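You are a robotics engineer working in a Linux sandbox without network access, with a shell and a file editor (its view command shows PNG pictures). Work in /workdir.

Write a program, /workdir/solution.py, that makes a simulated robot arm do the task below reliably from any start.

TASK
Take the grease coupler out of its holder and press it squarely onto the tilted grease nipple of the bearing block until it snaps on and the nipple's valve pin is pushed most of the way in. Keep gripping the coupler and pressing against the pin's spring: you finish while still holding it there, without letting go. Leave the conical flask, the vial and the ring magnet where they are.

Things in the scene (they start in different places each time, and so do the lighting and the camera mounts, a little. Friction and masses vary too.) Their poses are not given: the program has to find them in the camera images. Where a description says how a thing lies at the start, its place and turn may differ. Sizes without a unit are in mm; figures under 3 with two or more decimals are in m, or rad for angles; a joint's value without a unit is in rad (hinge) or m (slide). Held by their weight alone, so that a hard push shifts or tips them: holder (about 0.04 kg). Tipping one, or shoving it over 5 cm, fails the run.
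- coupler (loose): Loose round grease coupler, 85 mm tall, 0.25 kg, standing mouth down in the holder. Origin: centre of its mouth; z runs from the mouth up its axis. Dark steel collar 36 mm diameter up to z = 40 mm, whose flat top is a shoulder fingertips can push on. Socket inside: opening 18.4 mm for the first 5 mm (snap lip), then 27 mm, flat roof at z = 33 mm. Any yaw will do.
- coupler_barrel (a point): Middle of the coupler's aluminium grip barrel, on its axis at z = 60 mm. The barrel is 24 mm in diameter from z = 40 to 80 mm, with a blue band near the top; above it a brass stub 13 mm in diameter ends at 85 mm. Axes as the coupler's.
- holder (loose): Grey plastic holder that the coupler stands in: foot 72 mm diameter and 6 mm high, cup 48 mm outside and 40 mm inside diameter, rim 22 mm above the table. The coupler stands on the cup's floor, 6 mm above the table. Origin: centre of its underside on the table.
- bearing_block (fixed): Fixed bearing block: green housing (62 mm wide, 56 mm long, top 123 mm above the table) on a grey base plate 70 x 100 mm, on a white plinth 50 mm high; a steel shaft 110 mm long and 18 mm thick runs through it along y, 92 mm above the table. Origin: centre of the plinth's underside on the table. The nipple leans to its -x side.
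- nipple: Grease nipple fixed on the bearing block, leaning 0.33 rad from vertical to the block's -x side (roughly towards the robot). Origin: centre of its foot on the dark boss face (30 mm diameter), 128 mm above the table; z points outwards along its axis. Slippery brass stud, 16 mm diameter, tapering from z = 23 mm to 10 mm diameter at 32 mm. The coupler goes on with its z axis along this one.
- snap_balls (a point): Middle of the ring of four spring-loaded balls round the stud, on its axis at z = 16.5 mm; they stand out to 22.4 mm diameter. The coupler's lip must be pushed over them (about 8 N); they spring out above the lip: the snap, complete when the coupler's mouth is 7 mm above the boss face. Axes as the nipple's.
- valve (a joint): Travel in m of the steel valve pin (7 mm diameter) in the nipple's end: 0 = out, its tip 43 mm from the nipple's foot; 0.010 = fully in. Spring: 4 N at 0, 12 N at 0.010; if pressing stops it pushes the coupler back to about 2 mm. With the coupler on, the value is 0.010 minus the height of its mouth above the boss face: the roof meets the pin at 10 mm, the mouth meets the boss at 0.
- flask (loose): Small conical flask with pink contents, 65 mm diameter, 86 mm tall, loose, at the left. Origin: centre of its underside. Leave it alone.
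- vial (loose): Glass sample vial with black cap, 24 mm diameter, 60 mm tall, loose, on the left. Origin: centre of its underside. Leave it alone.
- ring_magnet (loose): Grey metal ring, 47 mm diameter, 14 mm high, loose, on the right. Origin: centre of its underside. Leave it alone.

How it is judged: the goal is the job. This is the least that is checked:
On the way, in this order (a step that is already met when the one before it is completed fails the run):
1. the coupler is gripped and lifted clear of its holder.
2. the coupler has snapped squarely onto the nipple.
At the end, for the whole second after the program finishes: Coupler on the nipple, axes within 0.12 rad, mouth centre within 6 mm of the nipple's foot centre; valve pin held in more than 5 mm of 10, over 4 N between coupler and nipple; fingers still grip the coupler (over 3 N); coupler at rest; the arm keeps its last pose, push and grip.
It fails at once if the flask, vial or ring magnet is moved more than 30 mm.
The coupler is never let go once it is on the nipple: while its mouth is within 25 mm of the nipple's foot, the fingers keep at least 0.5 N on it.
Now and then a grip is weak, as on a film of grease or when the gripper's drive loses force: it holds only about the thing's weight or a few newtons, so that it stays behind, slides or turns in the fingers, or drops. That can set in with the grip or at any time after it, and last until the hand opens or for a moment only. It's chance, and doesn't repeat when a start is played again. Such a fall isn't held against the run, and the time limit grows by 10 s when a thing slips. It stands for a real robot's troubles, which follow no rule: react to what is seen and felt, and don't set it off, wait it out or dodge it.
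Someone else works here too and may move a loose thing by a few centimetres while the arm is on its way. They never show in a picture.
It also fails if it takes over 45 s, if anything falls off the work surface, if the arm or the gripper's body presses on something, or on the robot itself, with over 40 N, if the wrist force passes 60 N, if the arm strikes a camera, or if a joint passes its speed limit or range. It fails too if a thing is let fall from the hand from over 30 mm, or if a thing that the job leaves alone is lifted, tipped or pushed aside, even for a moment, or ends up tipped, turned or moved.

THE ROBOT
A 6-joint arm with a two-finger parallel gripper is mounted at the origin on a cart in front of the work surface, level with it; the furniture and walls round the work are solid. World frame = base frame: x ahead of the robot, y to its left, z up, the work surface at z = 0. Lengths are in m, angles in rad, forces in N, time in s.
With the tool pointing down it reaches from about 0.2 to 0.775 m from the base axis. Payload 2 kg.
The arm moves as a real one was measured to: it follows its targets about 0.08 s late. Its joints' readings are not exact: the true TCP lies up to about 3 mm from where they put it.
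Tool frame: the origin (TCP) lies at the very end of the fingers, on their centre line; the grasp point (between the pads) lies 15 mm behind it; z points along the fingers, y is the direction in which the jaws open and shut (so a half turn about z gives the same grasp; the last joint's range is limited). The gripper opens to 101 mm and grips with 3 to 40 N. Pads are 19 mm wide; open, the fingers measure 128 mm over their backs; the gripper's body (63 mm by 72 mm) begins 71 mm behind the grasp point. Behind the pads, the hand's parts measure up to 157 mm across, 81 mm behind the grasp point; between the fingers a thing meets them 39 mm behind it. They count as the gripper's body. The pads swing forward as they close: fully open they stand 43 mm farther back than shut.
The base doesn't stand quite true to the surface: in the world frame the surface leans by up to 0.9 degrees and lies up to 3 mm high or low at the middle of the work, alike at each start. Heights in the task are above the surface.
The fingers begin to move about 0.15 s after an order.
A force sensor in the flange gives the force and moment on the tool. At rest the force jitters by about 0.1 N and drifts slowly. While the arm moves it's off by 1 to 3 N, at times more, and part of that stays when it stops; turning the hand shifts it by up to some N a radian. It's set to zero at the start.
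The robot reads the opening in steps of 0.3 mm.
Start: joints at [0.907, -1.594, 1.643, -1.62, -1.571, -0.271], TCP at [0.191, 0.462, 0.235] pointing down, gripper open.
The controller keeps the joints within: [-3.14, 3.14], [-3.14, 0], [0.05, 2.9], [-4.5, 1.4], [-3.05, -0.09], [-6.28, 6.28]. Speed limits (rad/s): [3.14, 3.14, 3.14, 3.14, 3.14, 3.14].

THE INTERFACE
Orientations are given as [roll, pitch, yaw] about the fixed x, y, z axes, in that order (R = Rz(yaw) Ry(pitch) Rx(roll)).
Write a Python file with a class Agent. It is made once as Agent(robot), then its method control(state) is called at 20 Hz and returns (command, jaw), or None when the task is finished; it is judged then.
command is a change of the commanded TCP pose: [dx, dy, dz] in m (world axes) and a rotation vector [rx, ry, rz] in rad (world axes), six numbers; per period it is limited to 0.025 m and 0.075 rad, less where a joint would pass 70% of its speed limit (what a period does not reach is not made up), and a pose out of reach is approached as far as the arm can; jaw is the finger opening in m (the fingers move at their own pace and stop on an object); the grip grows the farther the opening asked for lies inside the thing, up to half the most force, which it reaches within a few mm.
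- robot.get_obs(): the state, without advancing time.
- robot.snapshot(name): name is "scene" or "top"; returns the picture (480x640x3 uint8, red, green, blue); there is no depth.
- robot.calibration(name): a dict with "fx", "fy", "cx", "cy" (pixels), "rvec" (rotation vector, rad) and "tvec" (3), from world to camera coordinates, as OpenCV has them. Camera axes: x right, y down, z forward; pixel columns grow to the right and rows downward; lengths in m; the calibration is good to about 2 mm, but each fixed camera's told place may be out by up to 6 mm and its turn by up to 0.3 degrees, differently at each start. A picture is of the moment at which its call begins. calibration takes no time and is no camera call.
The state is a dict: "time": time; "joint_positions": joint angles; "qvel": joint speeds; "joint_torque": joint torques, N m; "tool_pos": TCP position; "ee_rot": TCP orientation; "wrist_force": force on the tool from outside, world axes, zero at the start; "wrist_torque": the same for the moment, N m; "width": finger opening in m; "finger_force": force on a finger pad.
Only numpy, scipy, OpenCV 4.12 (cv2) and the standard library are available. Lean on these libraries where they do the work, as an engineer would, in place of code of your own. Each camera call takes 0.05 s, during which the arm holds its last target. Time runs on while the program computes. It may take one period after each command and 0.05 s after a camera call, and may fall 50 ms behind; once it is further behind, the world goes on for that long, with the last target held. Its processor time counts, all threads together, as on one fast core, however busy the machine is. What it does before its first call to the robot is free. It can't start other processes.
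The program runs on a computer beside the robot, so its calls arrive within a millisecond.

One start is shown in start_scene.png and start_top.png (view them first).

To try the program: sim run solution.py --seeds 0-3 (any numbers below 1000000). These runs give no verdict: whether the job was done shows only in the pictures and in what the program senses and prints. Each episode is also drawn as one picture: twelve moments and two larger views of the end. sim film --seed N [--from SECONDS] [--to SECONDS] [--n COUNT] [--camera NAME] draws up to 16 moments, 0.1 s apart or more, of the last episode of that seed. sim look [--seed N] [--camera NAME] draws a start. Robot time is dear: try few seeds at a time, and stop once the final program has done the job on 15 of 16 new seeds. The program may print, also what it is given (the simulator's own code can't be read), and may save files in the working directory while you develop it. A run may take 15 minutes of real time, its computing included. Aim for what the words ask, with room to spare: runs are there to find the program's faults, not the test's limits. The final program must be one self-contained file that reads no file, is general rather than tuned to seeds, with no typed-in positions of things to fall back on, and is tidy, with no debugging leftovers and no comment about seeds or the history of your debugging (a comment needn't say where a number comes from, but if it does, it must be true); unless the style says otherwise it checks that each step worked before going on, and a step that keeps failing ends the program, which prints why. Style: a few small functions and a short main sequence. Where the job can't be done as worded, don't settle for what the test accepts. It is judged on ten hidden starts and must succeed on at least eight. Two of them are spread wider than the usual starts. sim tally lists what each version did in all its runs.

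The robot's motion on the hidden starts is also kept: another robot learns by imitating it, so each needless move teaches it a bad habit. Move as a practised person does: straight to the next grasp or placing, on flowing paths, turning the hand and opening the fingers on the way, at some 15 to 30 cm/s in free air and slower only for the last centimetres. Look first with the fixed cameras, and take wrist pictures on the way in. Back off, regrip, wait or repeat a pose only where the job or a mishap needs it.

View /workdir/start_scene.png

View /workdir/start_top.png

```bash
cd /workdir; ls -la; sim --help; sim run --help; sim look --help; sim film --help; nproc; python3 -c "import numpy,scipy,cv2;print(numpy.__version__,scipy.__version__,cv2.__version__)"
```

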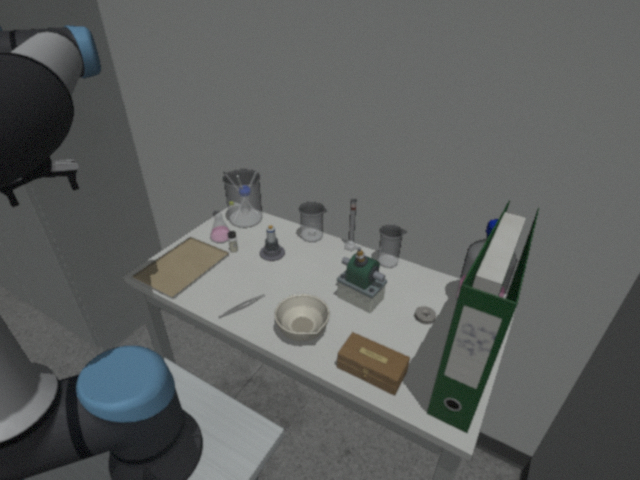

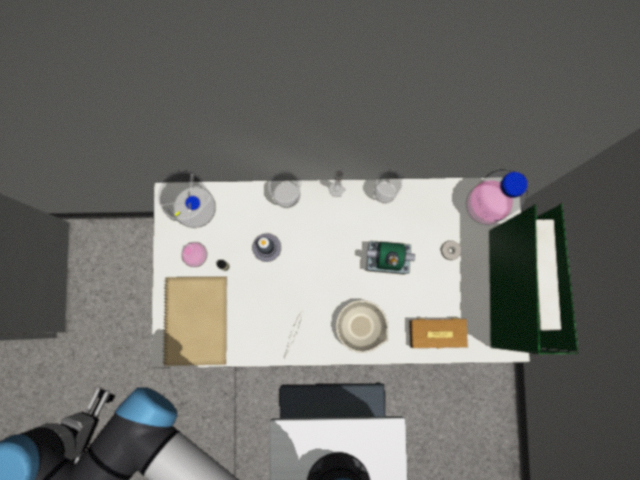

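```text
total 884
drwxr-xr-x  3 agent agent   4096 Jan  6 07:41 .
drwxr-xr-x 23 root  root    4096 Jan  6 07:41 ..
drwxr-xr-x  2 agent agent   4096 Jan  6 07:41 pics
-rw-r--r--  1 agent agent 443509 Jan  1  1970 start_scene.png
-rw-r--r--  1 agent agent 445983 Jan  1  1970 start_top.png
usage: sim [-h] {run,look,film,tally} ...

positional arguments:
  {run,look,film,tally}

options:
  -h, --help            show this help message and exit
usage: sim run [-h] [--seeds SEEDS] [--film] program

positional arguments:
  program

options:
  -h, --help     show this help message and exit
  --seeds SEEDS
  --film
usage: sim look [-h] [--seed SEED] [--camera CAMERA]

options:
  -h, --help       show this help message and exit
  --seed SEED
  --camera CAMERA
usage: sim film [-h] [--seed SEED] [--from START] [--to STOP] [--n N]
                [--camera CAMERA]

options:
  -h, --help       show this help message and exit
  --seed SEED
  --from START
  --to STOP
  --n N
  --camera CAMERA
4
2.3.5 1.16.1 4.12.0
```

```bash
cd /workdir; mkdir -p data; cat > grab.py <<'E'
import numpy as np, pickle, os, time
class Agent:
    def __init__(s, r):
        s.r=r
        d={'obs':r.get_obs()}
        for c in ('scene','top'):
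            d[c]=[r.snapshot(c) for _ in range(3)]
            d['cal_'+c]=r.calibration(c)
        n=len(os.listdir('data'))
        pickle.dump(d,open(f'data/g{n}_{os.getpid()}.pkl','wb'))
        print(n,os.getpid(),d['obs'],d['cal_scene'],d['cal_top'], [a for a in dir(r) if a[0]!='_'])
    def control(s,st): return None
E
sim run grab.py --seeds 0-5; ls data pics; sim tally
```

```text
seed 0: ran (1.6 s)
  peaks (forces smoothed over 0.04 s; joint_speed as a share of its limit): {'wrist_N': 0.02, 'joint_speed': 0.0}
  printed:
    3 868 {'time': 0.0, 'joint_positions': array([ 0.906696, -1.5939  ,  1.6434  , -1.6203  , -1.5708  , -0.271308]), 'qvel': array([ 8.43305024e-04, -3.86292546e-04, -1.40056685e-03, -9.65827917e-04,
           -1.16989781e-03,  4.17706294e-05]), 'joint_torque': array([-8.52709994e-02, -2.10015505e+01, -2.25344830e+01, -2.46269217e+00,
            9.80221384e-04,  1.72181557e-02]), 'tool_pos': array([0.19137778, 0.46191762, 0.23499387]), 'ee_rot': array([ 3.14158813e+00, -2.55445470e-06,  1.17800400e+00]), 'wrist_force': array([0., 0., 0.]), 'wrist_torque': array([-8.06386705e-05, -1.13461186e-03,  6.86338511e-04]), 'finger_force': 0.0, 'width': 0.10082} {'fx': 419.5271982672692, 'fy': 419.5271982672692, 'cx': 312.8267626450229, 'cy': 240.10142664620236, 'rvec': array([ 1.98425563, -1.09706085,  0.52408472]), 'tvec': array([-0.2501139 ,  0.3574709 ,  0.73273569])} {'fx': 597.9336896328759, 'fy': 597.9336896328759, 'cx': 320.0870759651664, 'cy': 248.71484343012793, 'rvec': array([ 2.17000587, -2.16227587,  0.14600355]), 'tvec': array([0.05147547, 0.54070604, 1.36657602])} ['IKError', 'calibration', 'get_obs', 'snapshot']
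seed 1: ran (1.6 s)
  peaks (forces smoothed over 0.04 s; joint_speed as a share of its limit): {'wrist_N': 0.02, 'joint_speed': 0.0}
  printed:
    2 873 {'time': 0.0, 'joint_positions': array([ 0.906696, -1.5939  ,  1.6434  , -1.6203  , -1.5708  , -0.271296]), 'qvel': array([-0.00021167,  0.00035739, -0.00117556, -0.00039439,  0.00176576,
            0.0013729 ]), 'joint_torque': array([ -0.07594746, -21.05792988, -22.51320346,  -2.45630715,
             0.04849088,   0.04005827]), 'tool_pos': array([0.19137778, 0.46191762, 0.23499387]), 'ee_rot': array([ 3.14158813e+00, -2.55450898e-06,  1.17799200e+00]), 'wrist_force': array([0., 0., 0.]), 'wrist_torque': array([0.0131508 , 0.00876669, 0.00495536]), 'finger_force': 0.0, 'width': 0.10082} {'fx': 419.5271982672692, 'fy': 419.5271982672692, 'cx': 312.8267626450229, 'cy': 240.10142664620236, 'rvec': array([ 1.99430311, -1.07090646,  0.54513087]), 'tvec': array([-0.2556914 ,  0.37224763,  0.71151295])} {'fx': 597.9336896328759, 'fy': 597.9336896328759, 'cx': 320.0870759651664, 'cy': 248.71484343012793, 'rvec': array([ 2.16089739, -2.20089169,  0.12457742]), 'tvec': array([0.04490217, 0.50533823, 1.37520454])} ['IKError', 'calibration', 'get_obs', 'snapshot']
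seed 2: ran (1.6 s)
  peaks (forces smoothed over 0.04 s; joint_speed as a share of its limit): {'wrist_N': 0.02, 'joint_speed': 0.0}
  printed:
    0 870 {'time': 0.0, 'joint_positions': array([ 0.906708, -1.5939  ,  1.6434  , -1.6203  , -1.5708  , -0.271296]), 'qvel': array([-0.00040191, -0.0005951 ,  0.00109733,  0.00021954,  0.00102655,
           -0.00107999]), 'joint_torque': array([-8.51165454e-02, -2.10958287e+01, -2.25361632e+01, -2.46354928e+00,
            4.88148378e-03, -3.09501842e-02]), 'tool_pos': array([0.19137224, 0.46191992, 0.23499387]), 'ee_rot': array([ 3.14158813e+00, -2.55450898e-06,  1.17800400e+00]), 'wrist_force': array([0., 0., 0.]), 'wrist_torque': array([-0.00020188,  0.00191052,  0.00144071]), 'finger_force': 0.0, 'width': 0.10082} {'fx': 419.5271982672692, 'fy': 419.5271982672692, 'cx': 312.8267626450229, 'cy': 240.10142664620236, 'rvec': array([ 2.00714407, -1.0715083 ,  0.54518251]), 'tvec': array([-0.26303621,  0.35140352,  0.74082814])} {'fx': 597.9336896328759, 'fy': 597.9336896328759, 'cx': 320.0870759651664, 'cy': 248.71484343012793, 'rvec': array([ 2.13356064, -2.19610379,  0.13533316]), 'tvec': array([0.05654068, 0.52327254, 1.39421634])} ['IKError', 'calibration', 'get_obs', 'snapshot']
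seed 3: ran (1.6 s)
  peaks (forces smoothed over 0.04 s; joint_speed as a share of its limit): {'wrist_N': 0.02, 'joint_speed': 0.0}
  printed:
    1 872 {'time': 0.0, 'joint_positions': array([ 0.906696, -1.5939  ,  1.6434  , -1.6203  , -1.5708  , -0.271296]), 'qvel': array([-0.00065315,  0.0008507 ,  0.00029414,  0.00052322, -0.00019922,
           -0.00072174]), 'joint_torque': array([-1.21101595e-01, -2.11595025e+01, -2.25458493e+01, -2.41531357e+00,
            2.51701753e-02, -6.14538788e-03]), 'tool_pos': array([0.19137778, 0.46191762, 0.23499387]), 'ee_rot': array([ 3.14158813e+00, -2.55450898e-06,  1.17799200e+00]), 'wrist_force': array([0., 0., 0.]), 'wrist_torque': array([-0.01035289,  0.00162155,  0.00789227]), 'finger_force': 0.0, 'width': 0.10082} {'fx': 419.5271982672692, 'fy': 419.5271982672692, 'cx': 312.8267626450229, 'cy': 240.10142664620236, 'rvec': array([ 2.02499462, -1.02152067,  0.55074997]), 'tvec': array([-0.26001275,  0.3595894 ,  0.73315755])} {'fx': 597.9336896328759, 'fy': 597.9336896328759, 'cx': 320.0870759651664, 'cy': 248.71484343012793, 'rvec': array([ 2.15980665, -2.1858516 ,  0.12241356]), 'tvec': array([0.0468785 , 0.51990782, 1.39448814])} ['IKError', 'calibration', 'get_obs', 'snapshot']
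seed 4: ran (1.6 s)
  peaks (forces smoothed over 0.04 s; joint_speed as a share of its limit): {'wrist_N': 0.02, 'joint_speed': 0.0}
  printed:
    5 910 {'time': 0.0, 'joint_positions': array([ 0.906696, -1.5939  ,  1.6434  , -1.6203  , -1.5708  , -0.271296]), 'qvel': array([-8.63077984e-05,  4.49716873e-04, -3.06743369e-04, -1.01186561e-03,
           -6.01973309e-04,  4.04663739e-04]), 'joint_torque': array([ -0.09261465, -21.12918789, -22.5460419 ,  -2.44649926,
            -0.03356913,  -0.02350733]), 'tool_pos': array([0.19137778, 0.46191762, 0.23499387]), 'ee_rot': array([ 3.14158813e+00, -2.55450898e-06,  1.17799200e+00]), 'wrist_force': array([0., 0., 0.]), 'wrist_torque': array([ 0.00183652, -0.00343491,  0.01607368]), 'finger_force': 0.0, 'width': 0.10082} {'fx': 419.5271982672692, 'fy': 419.5271982672692, 'cx': 312.8267626450229, 'cy': 240.10142664620236, 'rvec': array([ 2.02214218, -1.08996559,  0.54288708]), 'tvec': array([-0.25785729,  0.36510904,  0.73508455])} {'fx': 597.9336896328759, 'fy': 597.9336896328759, 'cx': 320.0870759651664, 'cy': 248.71484343012793, 'rvec': array([ 2.13272747, -2.20129539,  0.15410853]), 'tvec': array([0.0480659 , 0.5428856 , 1.35769796])} ['IKError', 'calibration', 'get_obs', 'snapshot']
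seed 5: ran (1.6 s)
  peaks (forces smoothed over 0.04 s; joint_speed as a share of its limit): {'wrist_N': 0.02, 'joint_speed': 0.0}
  printed:
    4 913 {'time': 0.0, 'joint_positions': array([ 0.906696, -1.5939  ,  1.6434  , -1.6203  , -1.5708  , -0.271308]), 'qvel': array([ 4.94971371e-04,  1.69852162e-03, -6.16574007e-04, -1.69252702e-03,
            5.72340088e-04,  1.77840229e-05]), 'joint_torque': array([-8.83618616e-02, -2.12079880e+01, -2.25891059e+01, -2.42668268e+00,
           -4.51086581e-02,  2.00369520e-02]), 'tool_pos': array([0.19137778, 0.46191762, 0.23499387]), 'ee_rot': array([ 3.14158813e+00, -2.55445470e-06,  1.17800400e+00]), 'wrist_force': array([0., 0., 0.]), 'wrist_torque': array([-0.01546917, -0.00544068, -0.00131974]), 'finger_force': 0.0, 'width': 0.10082} {'fx': 419.5271982672692, 'fy': 419.5271982672692, 'cx': 312.8267626450229, 'cy': 240.10142664620236, 'rvec': array([ 1.96451004, -1.08359485,  0.55733831]), 'tvec': array([-0.24457686,  0.38848717,  0.7020438 ])} {'fx': 597.9336896328759, 'fy': 597.9336896328759, 'cx': 320.0870759651664, 'cy': 248.71484343012793, 'rvec': array([ 2.14195168, -2.18264124,  0.15547876]), 'tvec': array([0.04754147, 0.52979359, 1.38748844])} ['IKError', 'calibration', 'get_obs', 'snapshot']
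6 run
data:
g0_870.pkl
g1_872.pkl
g2_873.pkl
g3_868.pkl
g4_913.pkl
g5_910.pkl

pics:
version 1, grab.py: 6 runs, on seeds 0-5; peak wrist force 0 N, highest fall 0 mm, largest shift of a thing to be left alone 0 mm
The program as it stands hasn't run.
```

```bash
cd /workdir; mv data/g3_868.pkl data/s0.pkl; mv data/g2_873.pkl data/s1.pkl; mv data/g0_870.pkl data/s2.pkl; mv data/g1_872.pkl data/s3.pkl; mv data/g5_910.pkl data/s4.pkl; mv data/g4_913.pkl data/s5.pkl
cat > v.py <<'E'
import pickle,cv2,numpy as np
T=[];S=[]
for i in range(6):
    d=pickle.load(open(f'data/s{i}.pkl','rb'))
    T.append(cv2.resize(d['top'][0][150:390,130:590],None,fx=1.5,fy=1.5,interpolation=cv2.INTER_CUBIC))
    S.append(cv2.resize(d['scene'][0][150:390,110:570],None,fx=1.5,fy=1.5,interpolation=cv2.INTER_CUBIC))
    for c in('top','scene'):
        k=d['cal_'+c];R=cv2.Rodrigues(k['rvec'])[0];print(c,-R.T@k['tvec'], np.std(d[c][0].astype(float)-d[c][1])/1.414)
g=lambda L:np.vstack([np.hstack(L[i:i+2]) for i in(0,2,4)])[...,::-1]
cv2.imwrite('t.png',g(T));cv2.imwrite('s.png',g(S))
E
python3 v.py
```

View /workdir/t.png

View /workdir/s.png

```text
top [0.37279721 0.07328428 1.4206317 ] 1.9396931303864473
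scene [-0.16978181 -0.42241537  0.72109874] 1.8883401137793647
top [0.37255239 0.06253754 1.41628537] 1.9660795000001314
scene [-0.15359872 -0.40399857  0.72345674] 1.9590715667211012
top [0.35896237 0.05538109 1.44531282] 1.91223557050095
scene [-0.17440573 -0.42260592  0.72971617] 2.013368649872214
top [0.37418827 0.0548899  1.44016289] 1.9437885691241439
scene [-0.16483288 -0.4108768   0.73378576] 2.0459272042017957
top [0.37472626 0.06070108 1.41289578] 1.9125119339870105
scene [-0.15829044 -0.3999224   0.74508422] 2.0024021121971716
top [0.34928878 0.06126795 1.44302086] 1.9407678687557681
scene [-0.16287394 -0.39474193  0.72198097] 2.0018115415723594
```

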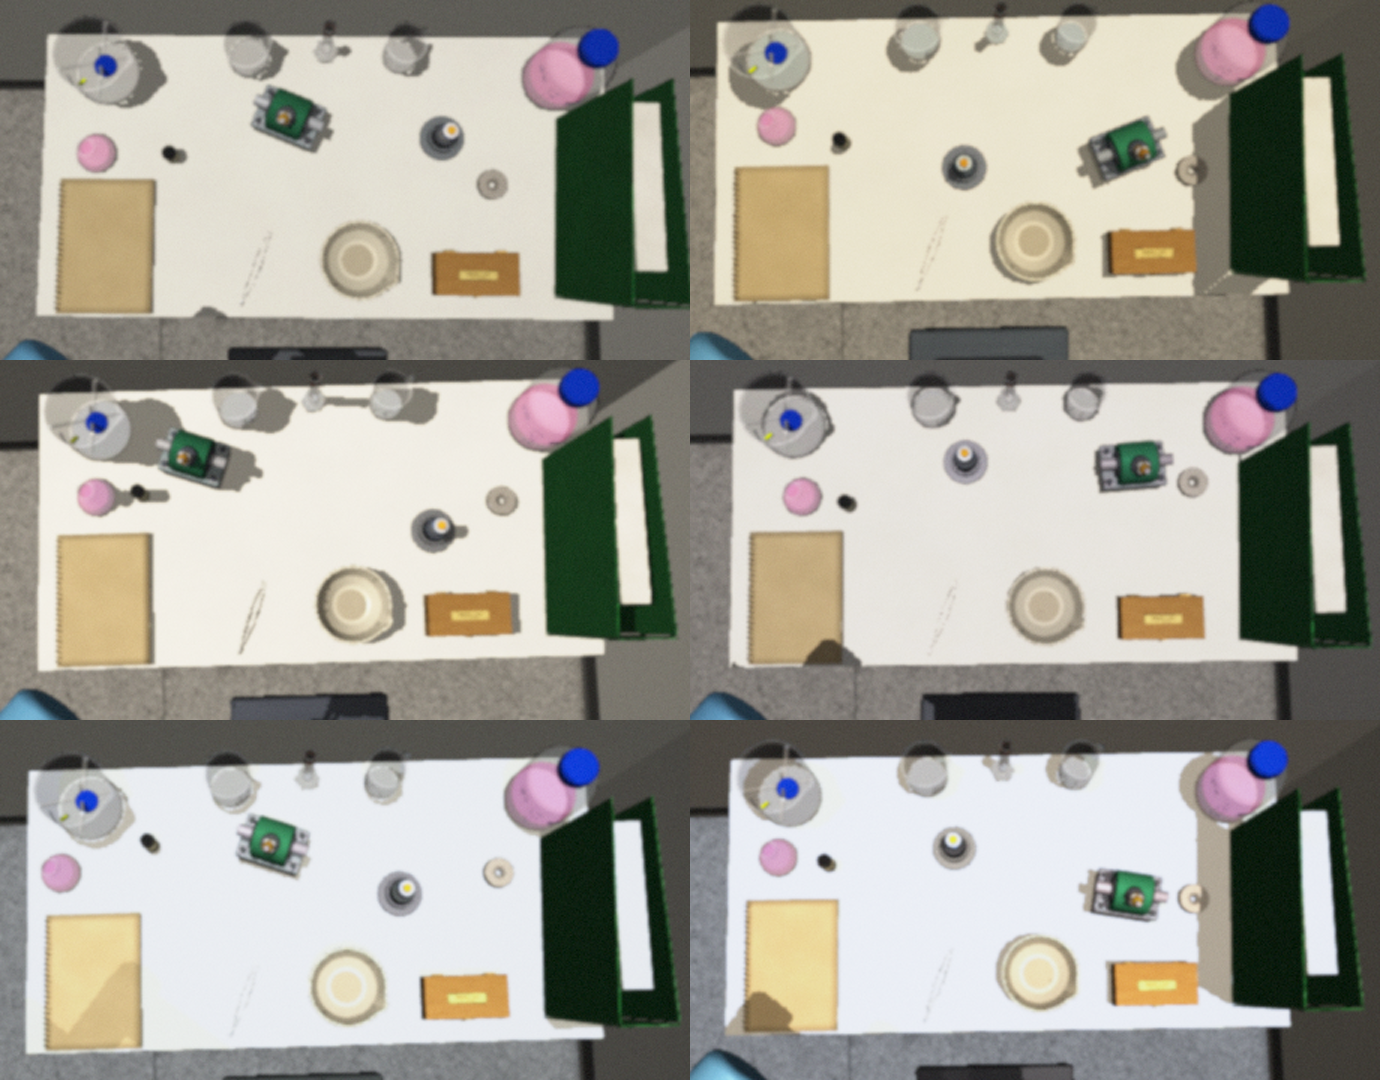

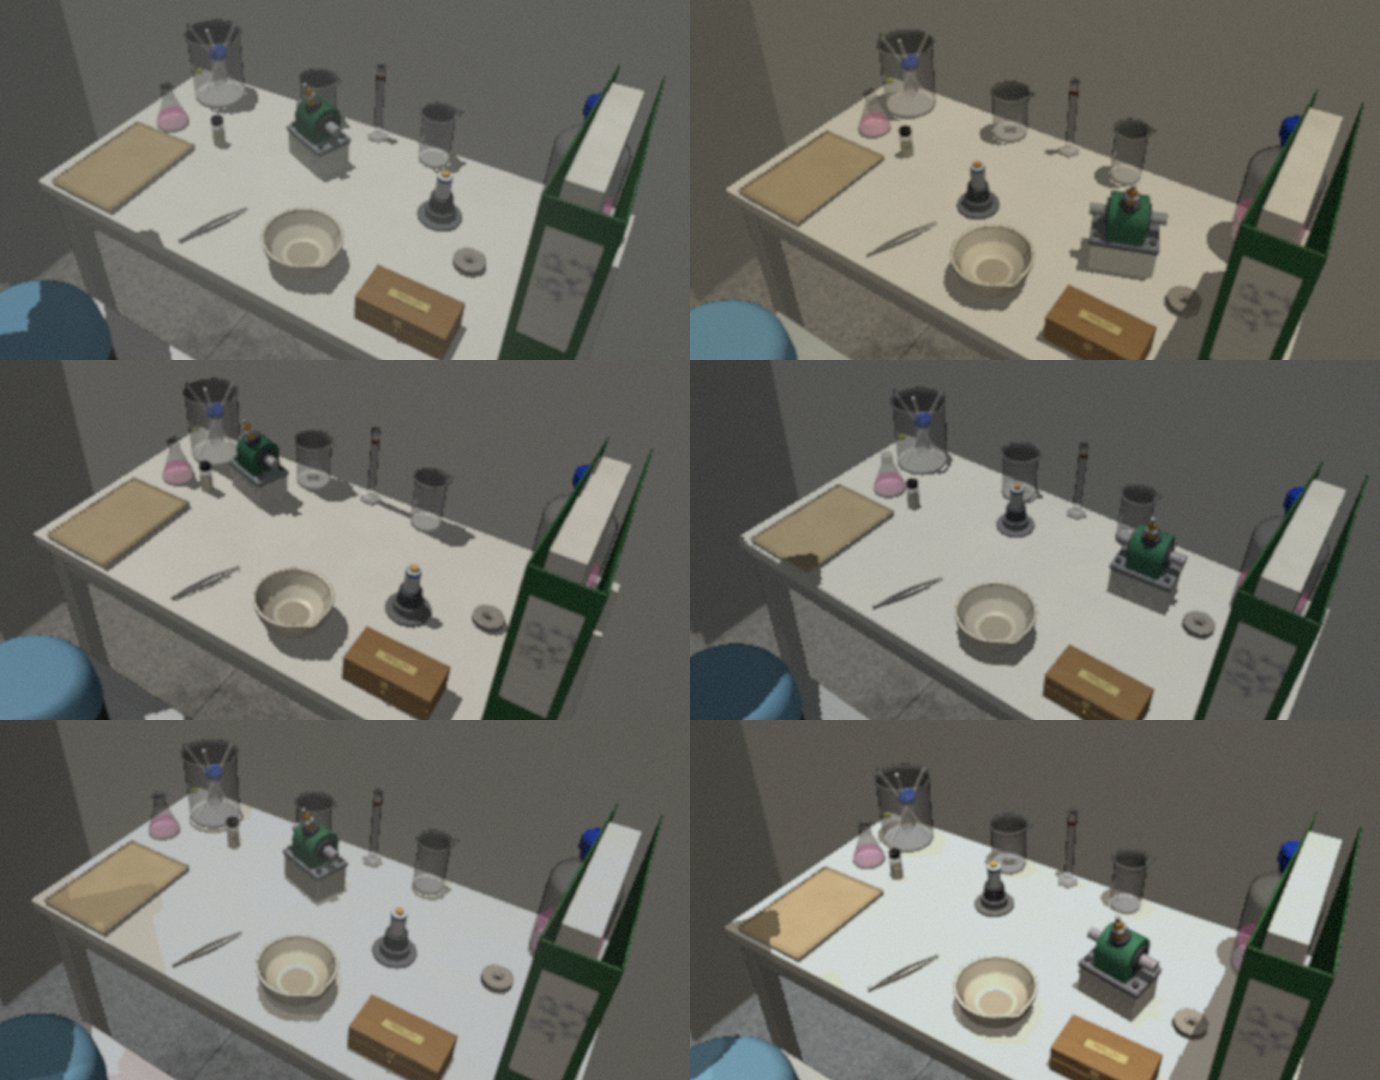

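```bash
cd /workdir; cat > v2.py <<'E'
import pickle,cv2,numpy as np
bt=[(288,118),(1128-690,150),(192,457-360),(1132-690,465-360),(272,845-720),(1127-690,895-720)]
ct=[(443,137),(964-690,166),(434,530-360),(965-690,461-360),(400,892-720),(954-690,847-720)]
bs=[(318,128),(1126-690,230),(258,465-360),(1147-690,562-360),(314,855-720),(1120-690,965-720)]
cs=[(440,203),(978-690,192),(409,597-360),(1016-690,510-360),(395,940-720),(994-690,890-720)]
def crop(d,c,p,ox,h=32):
    im=np.mean(d[c],0).astype(np.uint8);x=int(p[0]/1.5+ox);y=int(p[1]/1.5+150)
    return cv2.resize(im[y-h:y+h,x-h:x+h],(448,448),interpolation=cv2.INTER_CUBIC)
for n,(a,b) in dict(b=(bt,bs),c=(ct,cs)).items():
    L=[]
    for i in range(6):
        d=pickle.load(open(f'data/s{i}.pkl','rb'))
        h=34 if n=='b' else 26
        L+= [crop(d,'top',a[i],130,h),crop(d,'scene',b[i],110,h)]
    cv2.imwrite(n+'.png',np.vstack([np.hstack(L[i:i+4]) for i in(0,4,8)])[...,::-1])
E
python3 v2.py
```

View /workdir/b.png

View /workdir/c.png

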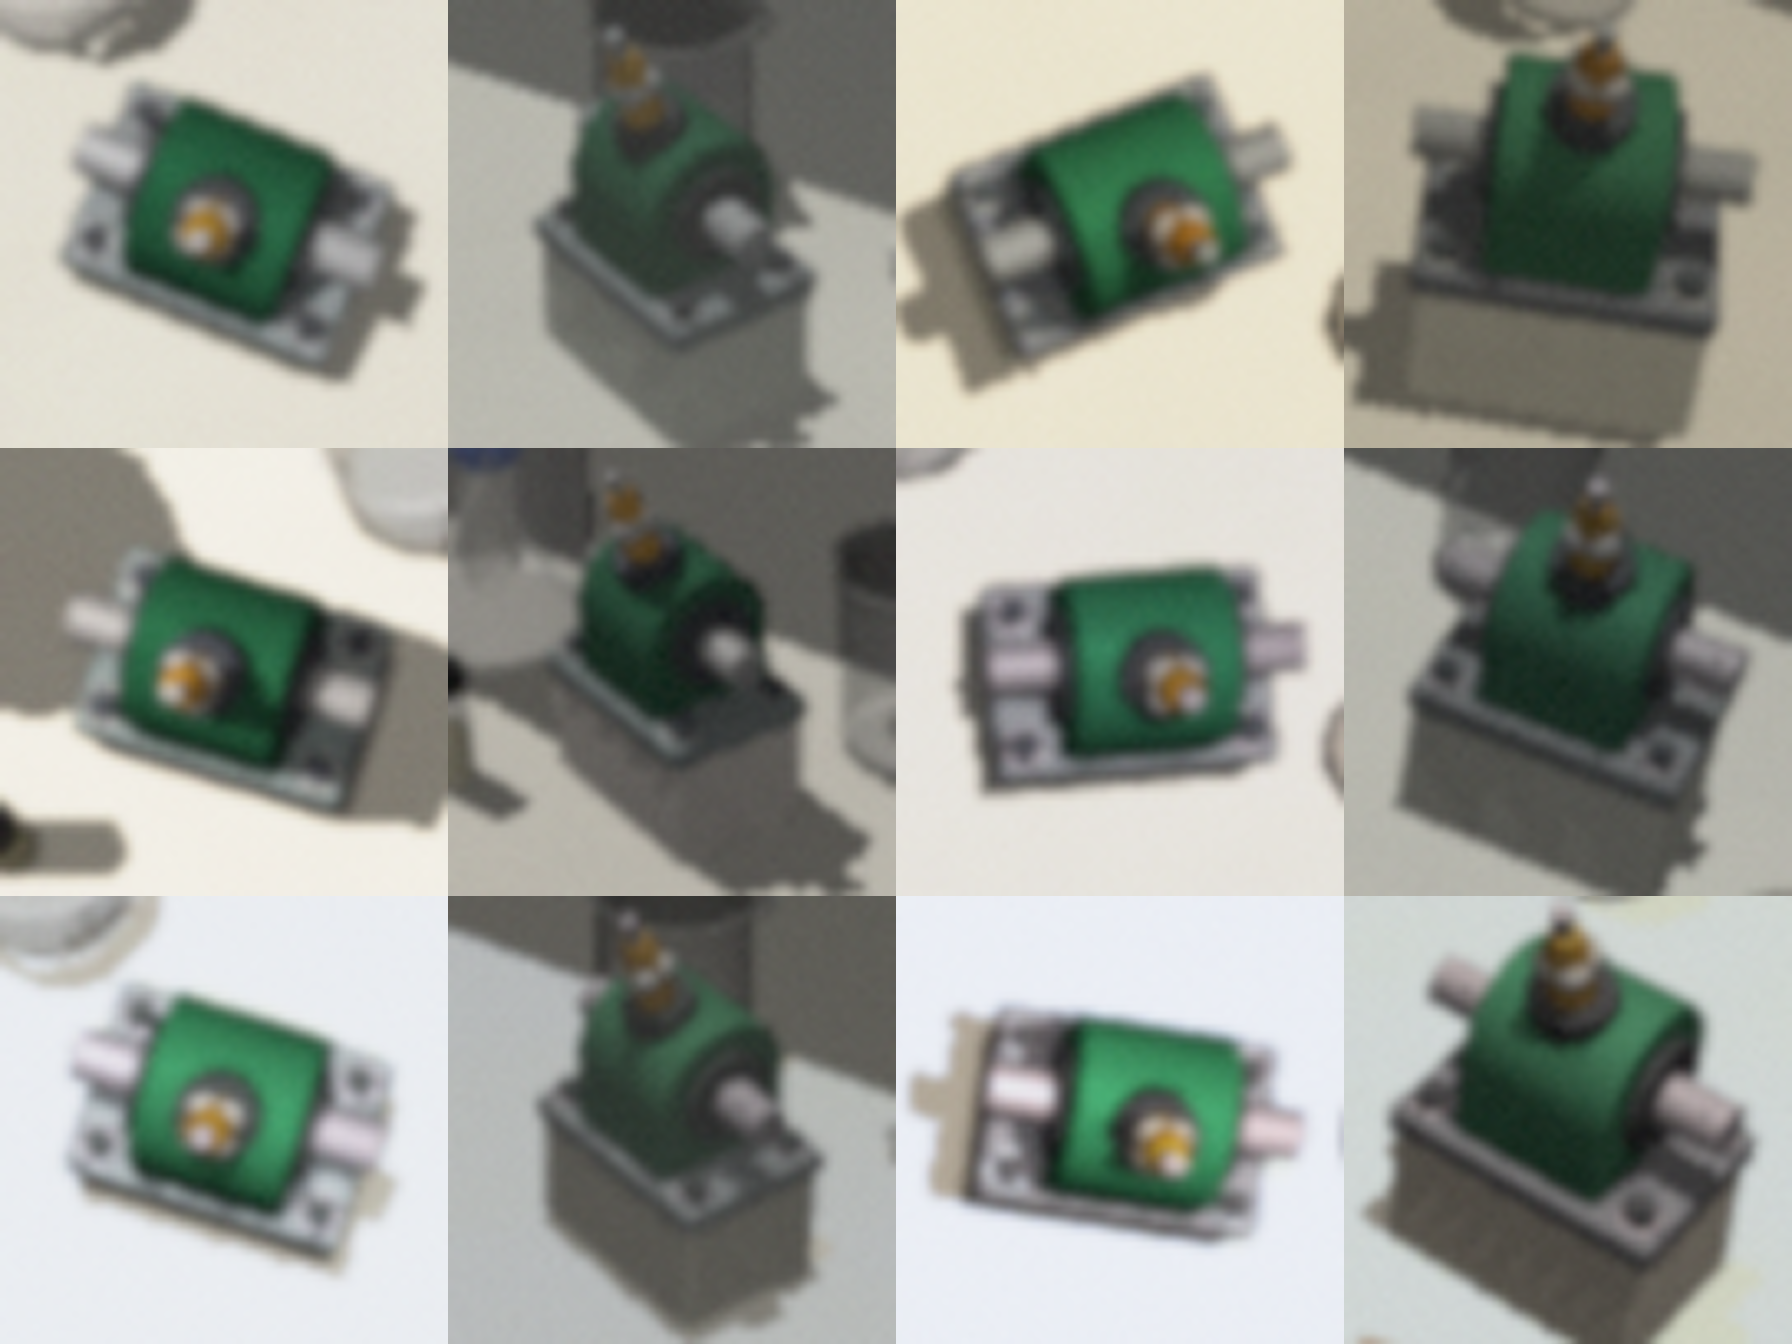

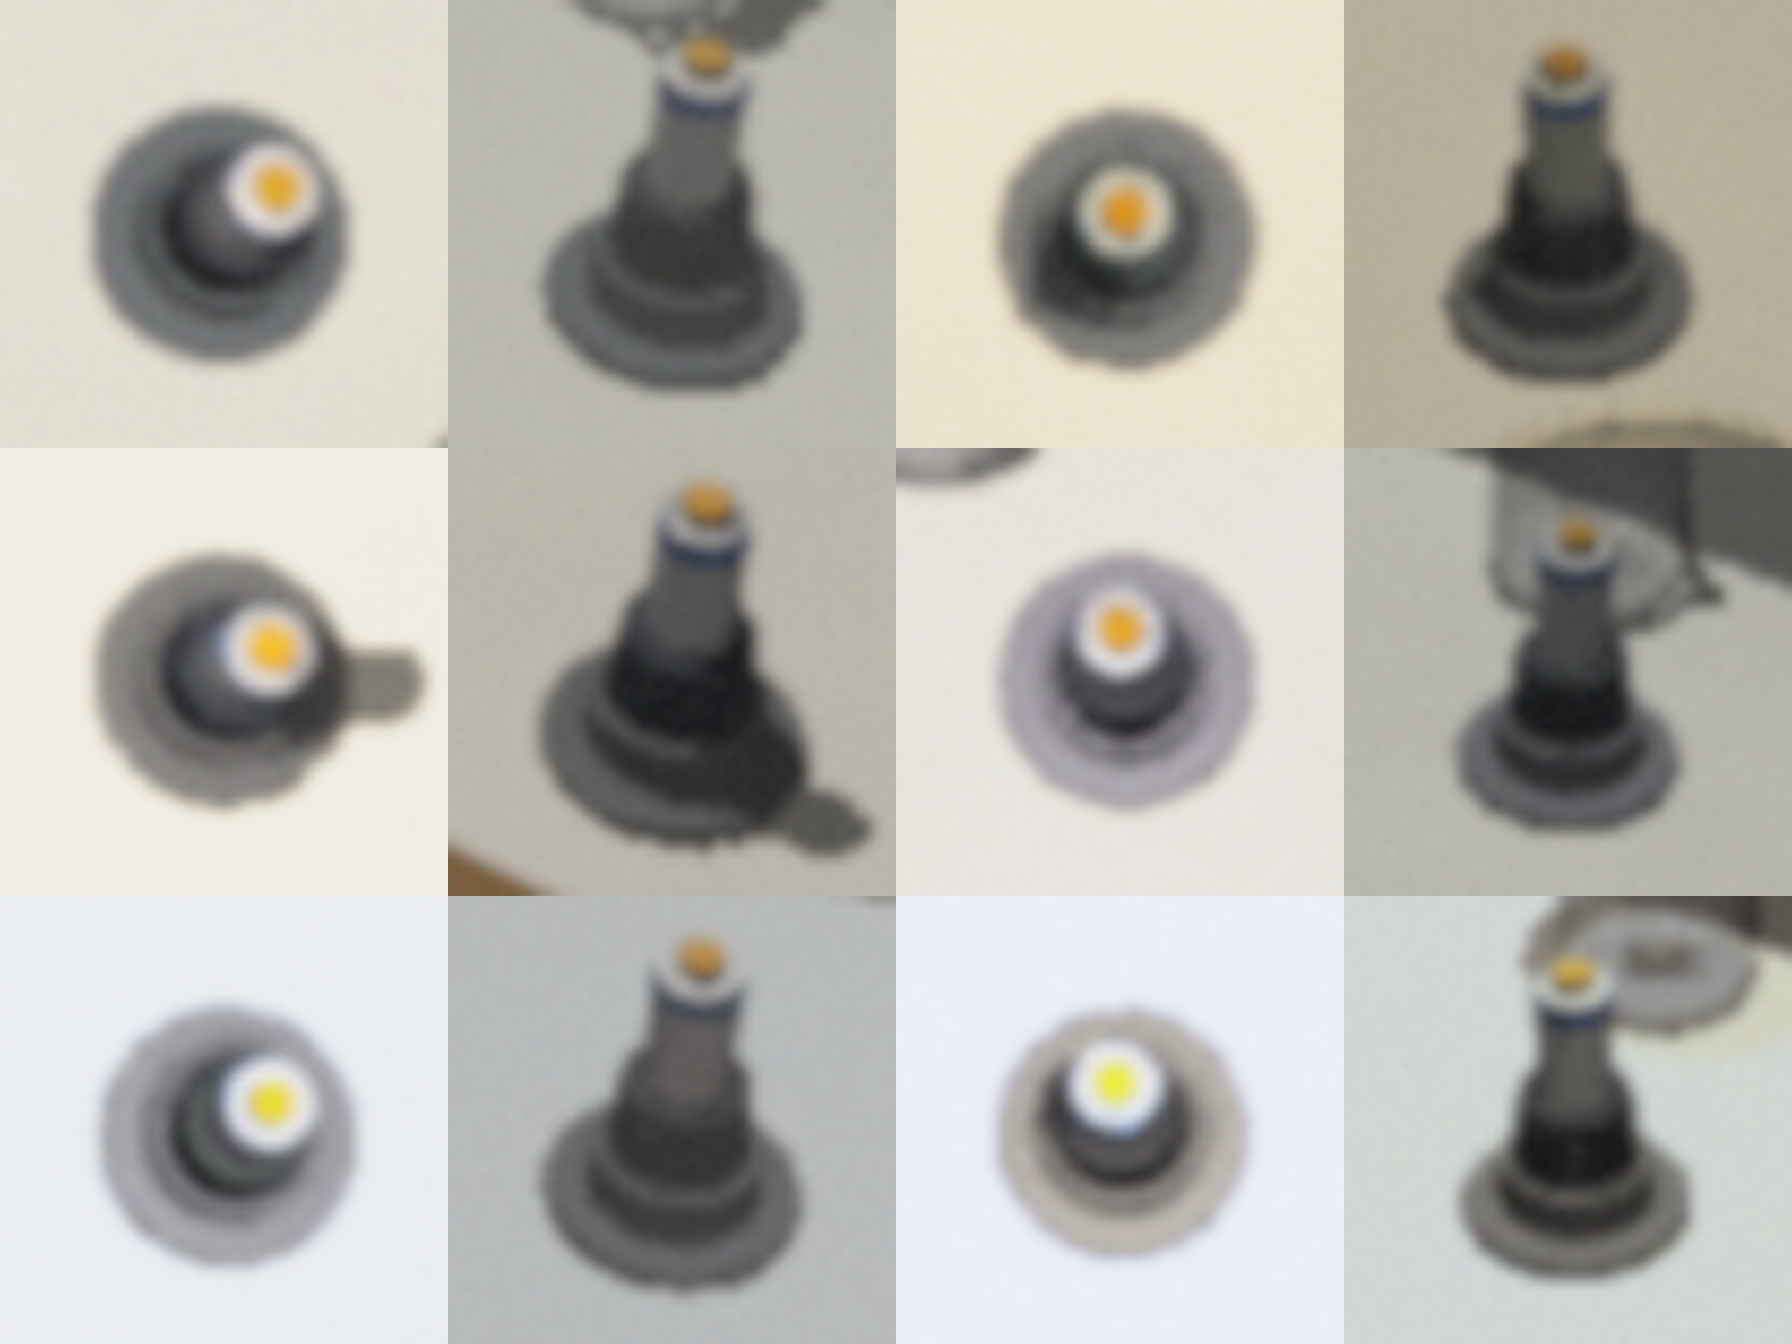

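```bash
cd /workdir; cat > vis.py <<'E'
import numpy as np, cv2
from scipy.spatial.transform import Rotation as Rot
class Cam:
    def __init__(s,k):
        s.R=cv2.Rodrigues(np.array(k['rvec']))[0]; s.c=-s.R.T@k['tvec']; s.f=np.array([k['fx'],k['fy']]); s.p=np.array([k['cx'],k['cy']])
    def px(s,P):
        q=(np.asarray(P)-s.c)@s.R.T
        return q[...,:2]/q[...,2:]*s.f+s.p
    def at(s,uv,z):
        d=s.R.T@np.r_[(np.asarray(uv)-s.p)/s.f,1]
        return s.c+d*(z-s.c[2])/d[2]
def brass(im):
    f=im.astype(np.float32); y=(f[...,0]+f[...,1])/2-f[...,2]
    return cv2.GaussianBlur(y,(0,0),1.3)-cv2.GaussianBlur(y,(0,0),3.5)
def peaks(m,th):
    v,u=np.nonzero((m==cv2.dilate(m,np.ones((7,7))))&(m>th))
    out=[]
    for a,b in zip(u,v):
        if 1<a<638 and 1<b<478:
            dx=(m[b,a+1]-m[b,a-1])/2/(2*m[b,a]-m[b,a+1]-m[b,a-1]);dy=(m[b+1,a]-m[b-1,a])/2/(2*m[b,a]-m[b+1,a]-m[b-1,a])
            out.append((a+dx,b+dy,m[b,a]))
    return sorted(out,key=lambda t:-t[2])
if __name__=='__main__':
    import pickle
    np.set_printoptions(precision=4,suppress=True)
    for i in range(6):
        d=pickle.load(open(f'data/s{i}.pkl','rb'))
        T,S=Cam(d['cal_top']),Cam(d['cal_scene'])
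        pt=peaks(brass(d['top'][0]),12);ps=np.array(peaks(brass(d['scene'][0]),6))
        print('seed',i,len(pt),len(ps))
        for p in pt[:5]:
          for z in (.091,.153):
            P=T.at(p[:2],z);q=S.px(P);e=np.linalg.norm(ps[:,:2]-q,axis=1);j=e.argmin()
            if e[j]<10: print(np.round(p,1),P,np.round(ps[j],1),(S.at(ps[j,:2],z)-P)*1000)
E
python3 vis.py
```

```text
seed 0 20 23
[430.7 236.3  68.6] [ 0.5626 -0.1947  0.091 ] [406.6 265.   35.8] [-1.3295 -1.0554  0.    ]
[185.1 203.4  46.5] [0.6348 0.3588 0.091 ] [242.2 196.6  17.3] [-34.4632 -28.0881   0.    ]
[318.8 227.2  36.7] [0.5821 0.0573 0.091 ] [317.6 217.9  13.4] [37.7867 25.8541  0.    ]
[318.8 227.2  36.7] [0.5724 0.0581 0.153 ] [315.1 211.   17.6] [-7.4036 -3.0469  0.    ]
seed 1 23 31
[312.1 258.1  68.2] [0.479  0.0551 0.091 ] [301.2 258.8  25.3] [ 4.5137 -8.7937  0.    ]
[171.2 196.1  62.9] [0.6236 0.3676 0.091 ] [242.6 203.   17.1] [-24.4248 -36.28     0.    ]
[431.8 250.9  35.6] [ 0.4849 -0.1997  0.153 ] [404.9 278.6  15.4] [  0.6662 -10.2369   0.    ]
seed 2 33 32
[424.1 259.8  83.7] [ 0.4855 -0.1941  0.091 ] [385.6 287.9  41. ] [-7.7325  4.2059  0.    ]
[251.6 214.1  38.7] [0.6019 0.1968 0.091 ] [277.4 201.1  17.7] [28.6128 28.7367  0.    ]
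[251.6 214.1  38.7] [0.5908 0.1903 0.153 ] [274.4 194.3  19.6] [-15.9884  -0.5161   0.    ]
[178.9 202.4  24.9] [0.6339 0.3631 0.091 ] [239.7 195.6  14.5] [-41.5234 -28.5293   0.    ]
seed 3 23 24
[312.6 211.6  70.2] [0.5993 0.0574 0.091 ] [327.7 233.5  26.3] [-3.2069  4.8132  0.    ]
[182.  200.3  66.2] [0.6285 0.3552 0.091 ] [251.  200.4  18. ] [-33.4615 -24.1507   0.    ]
[182.  200.3  66.2] [0.6168 0.3414 0.153 ] [260.1 183.6   6.4] [-12.1906 -40.465    0.    ]
[432.  221.2  34.7] [ 0.5649 -0.2026  0.153 ] [418.9 260.4  16. ] [-2.4886  3.5451  0.    ]
seed 4 48 31
[401.1 261.5  83.4] [ 0.5027 -0.1472  0.091 ] [376.  276.7  39.6] [ 5.3671 -0.0609  0.    ]
[172.7 214.3  39.2] [0.6246 0.3587 0.091 ] [238.8 196.3  14.2] [-32.1039 -25.0577   0.    ]
[309.2 232.5  36.9] [0.5649 0.0555 0.153 ] [314.2 214.   19.7] [-1.1462  1.3973  0.    ]
seed 5 53 59
[304.9 229.2  80.4] [0.5688 0.0724 0.091 ] [312.  245.4  40.8] [0.1101 0.2377 0.    ]
[179.4 206.4  60.8] [0.6268 0.3592 0.091 ] [240.9 212.4  19.3] [-30.1759 -26.9598   0.    ]
[427.7 269.   47. ] [ 0.4667 -0.1932  0.153 ] [396.  286.1  30.3] [2.1183 0.0398 0.    ]
```

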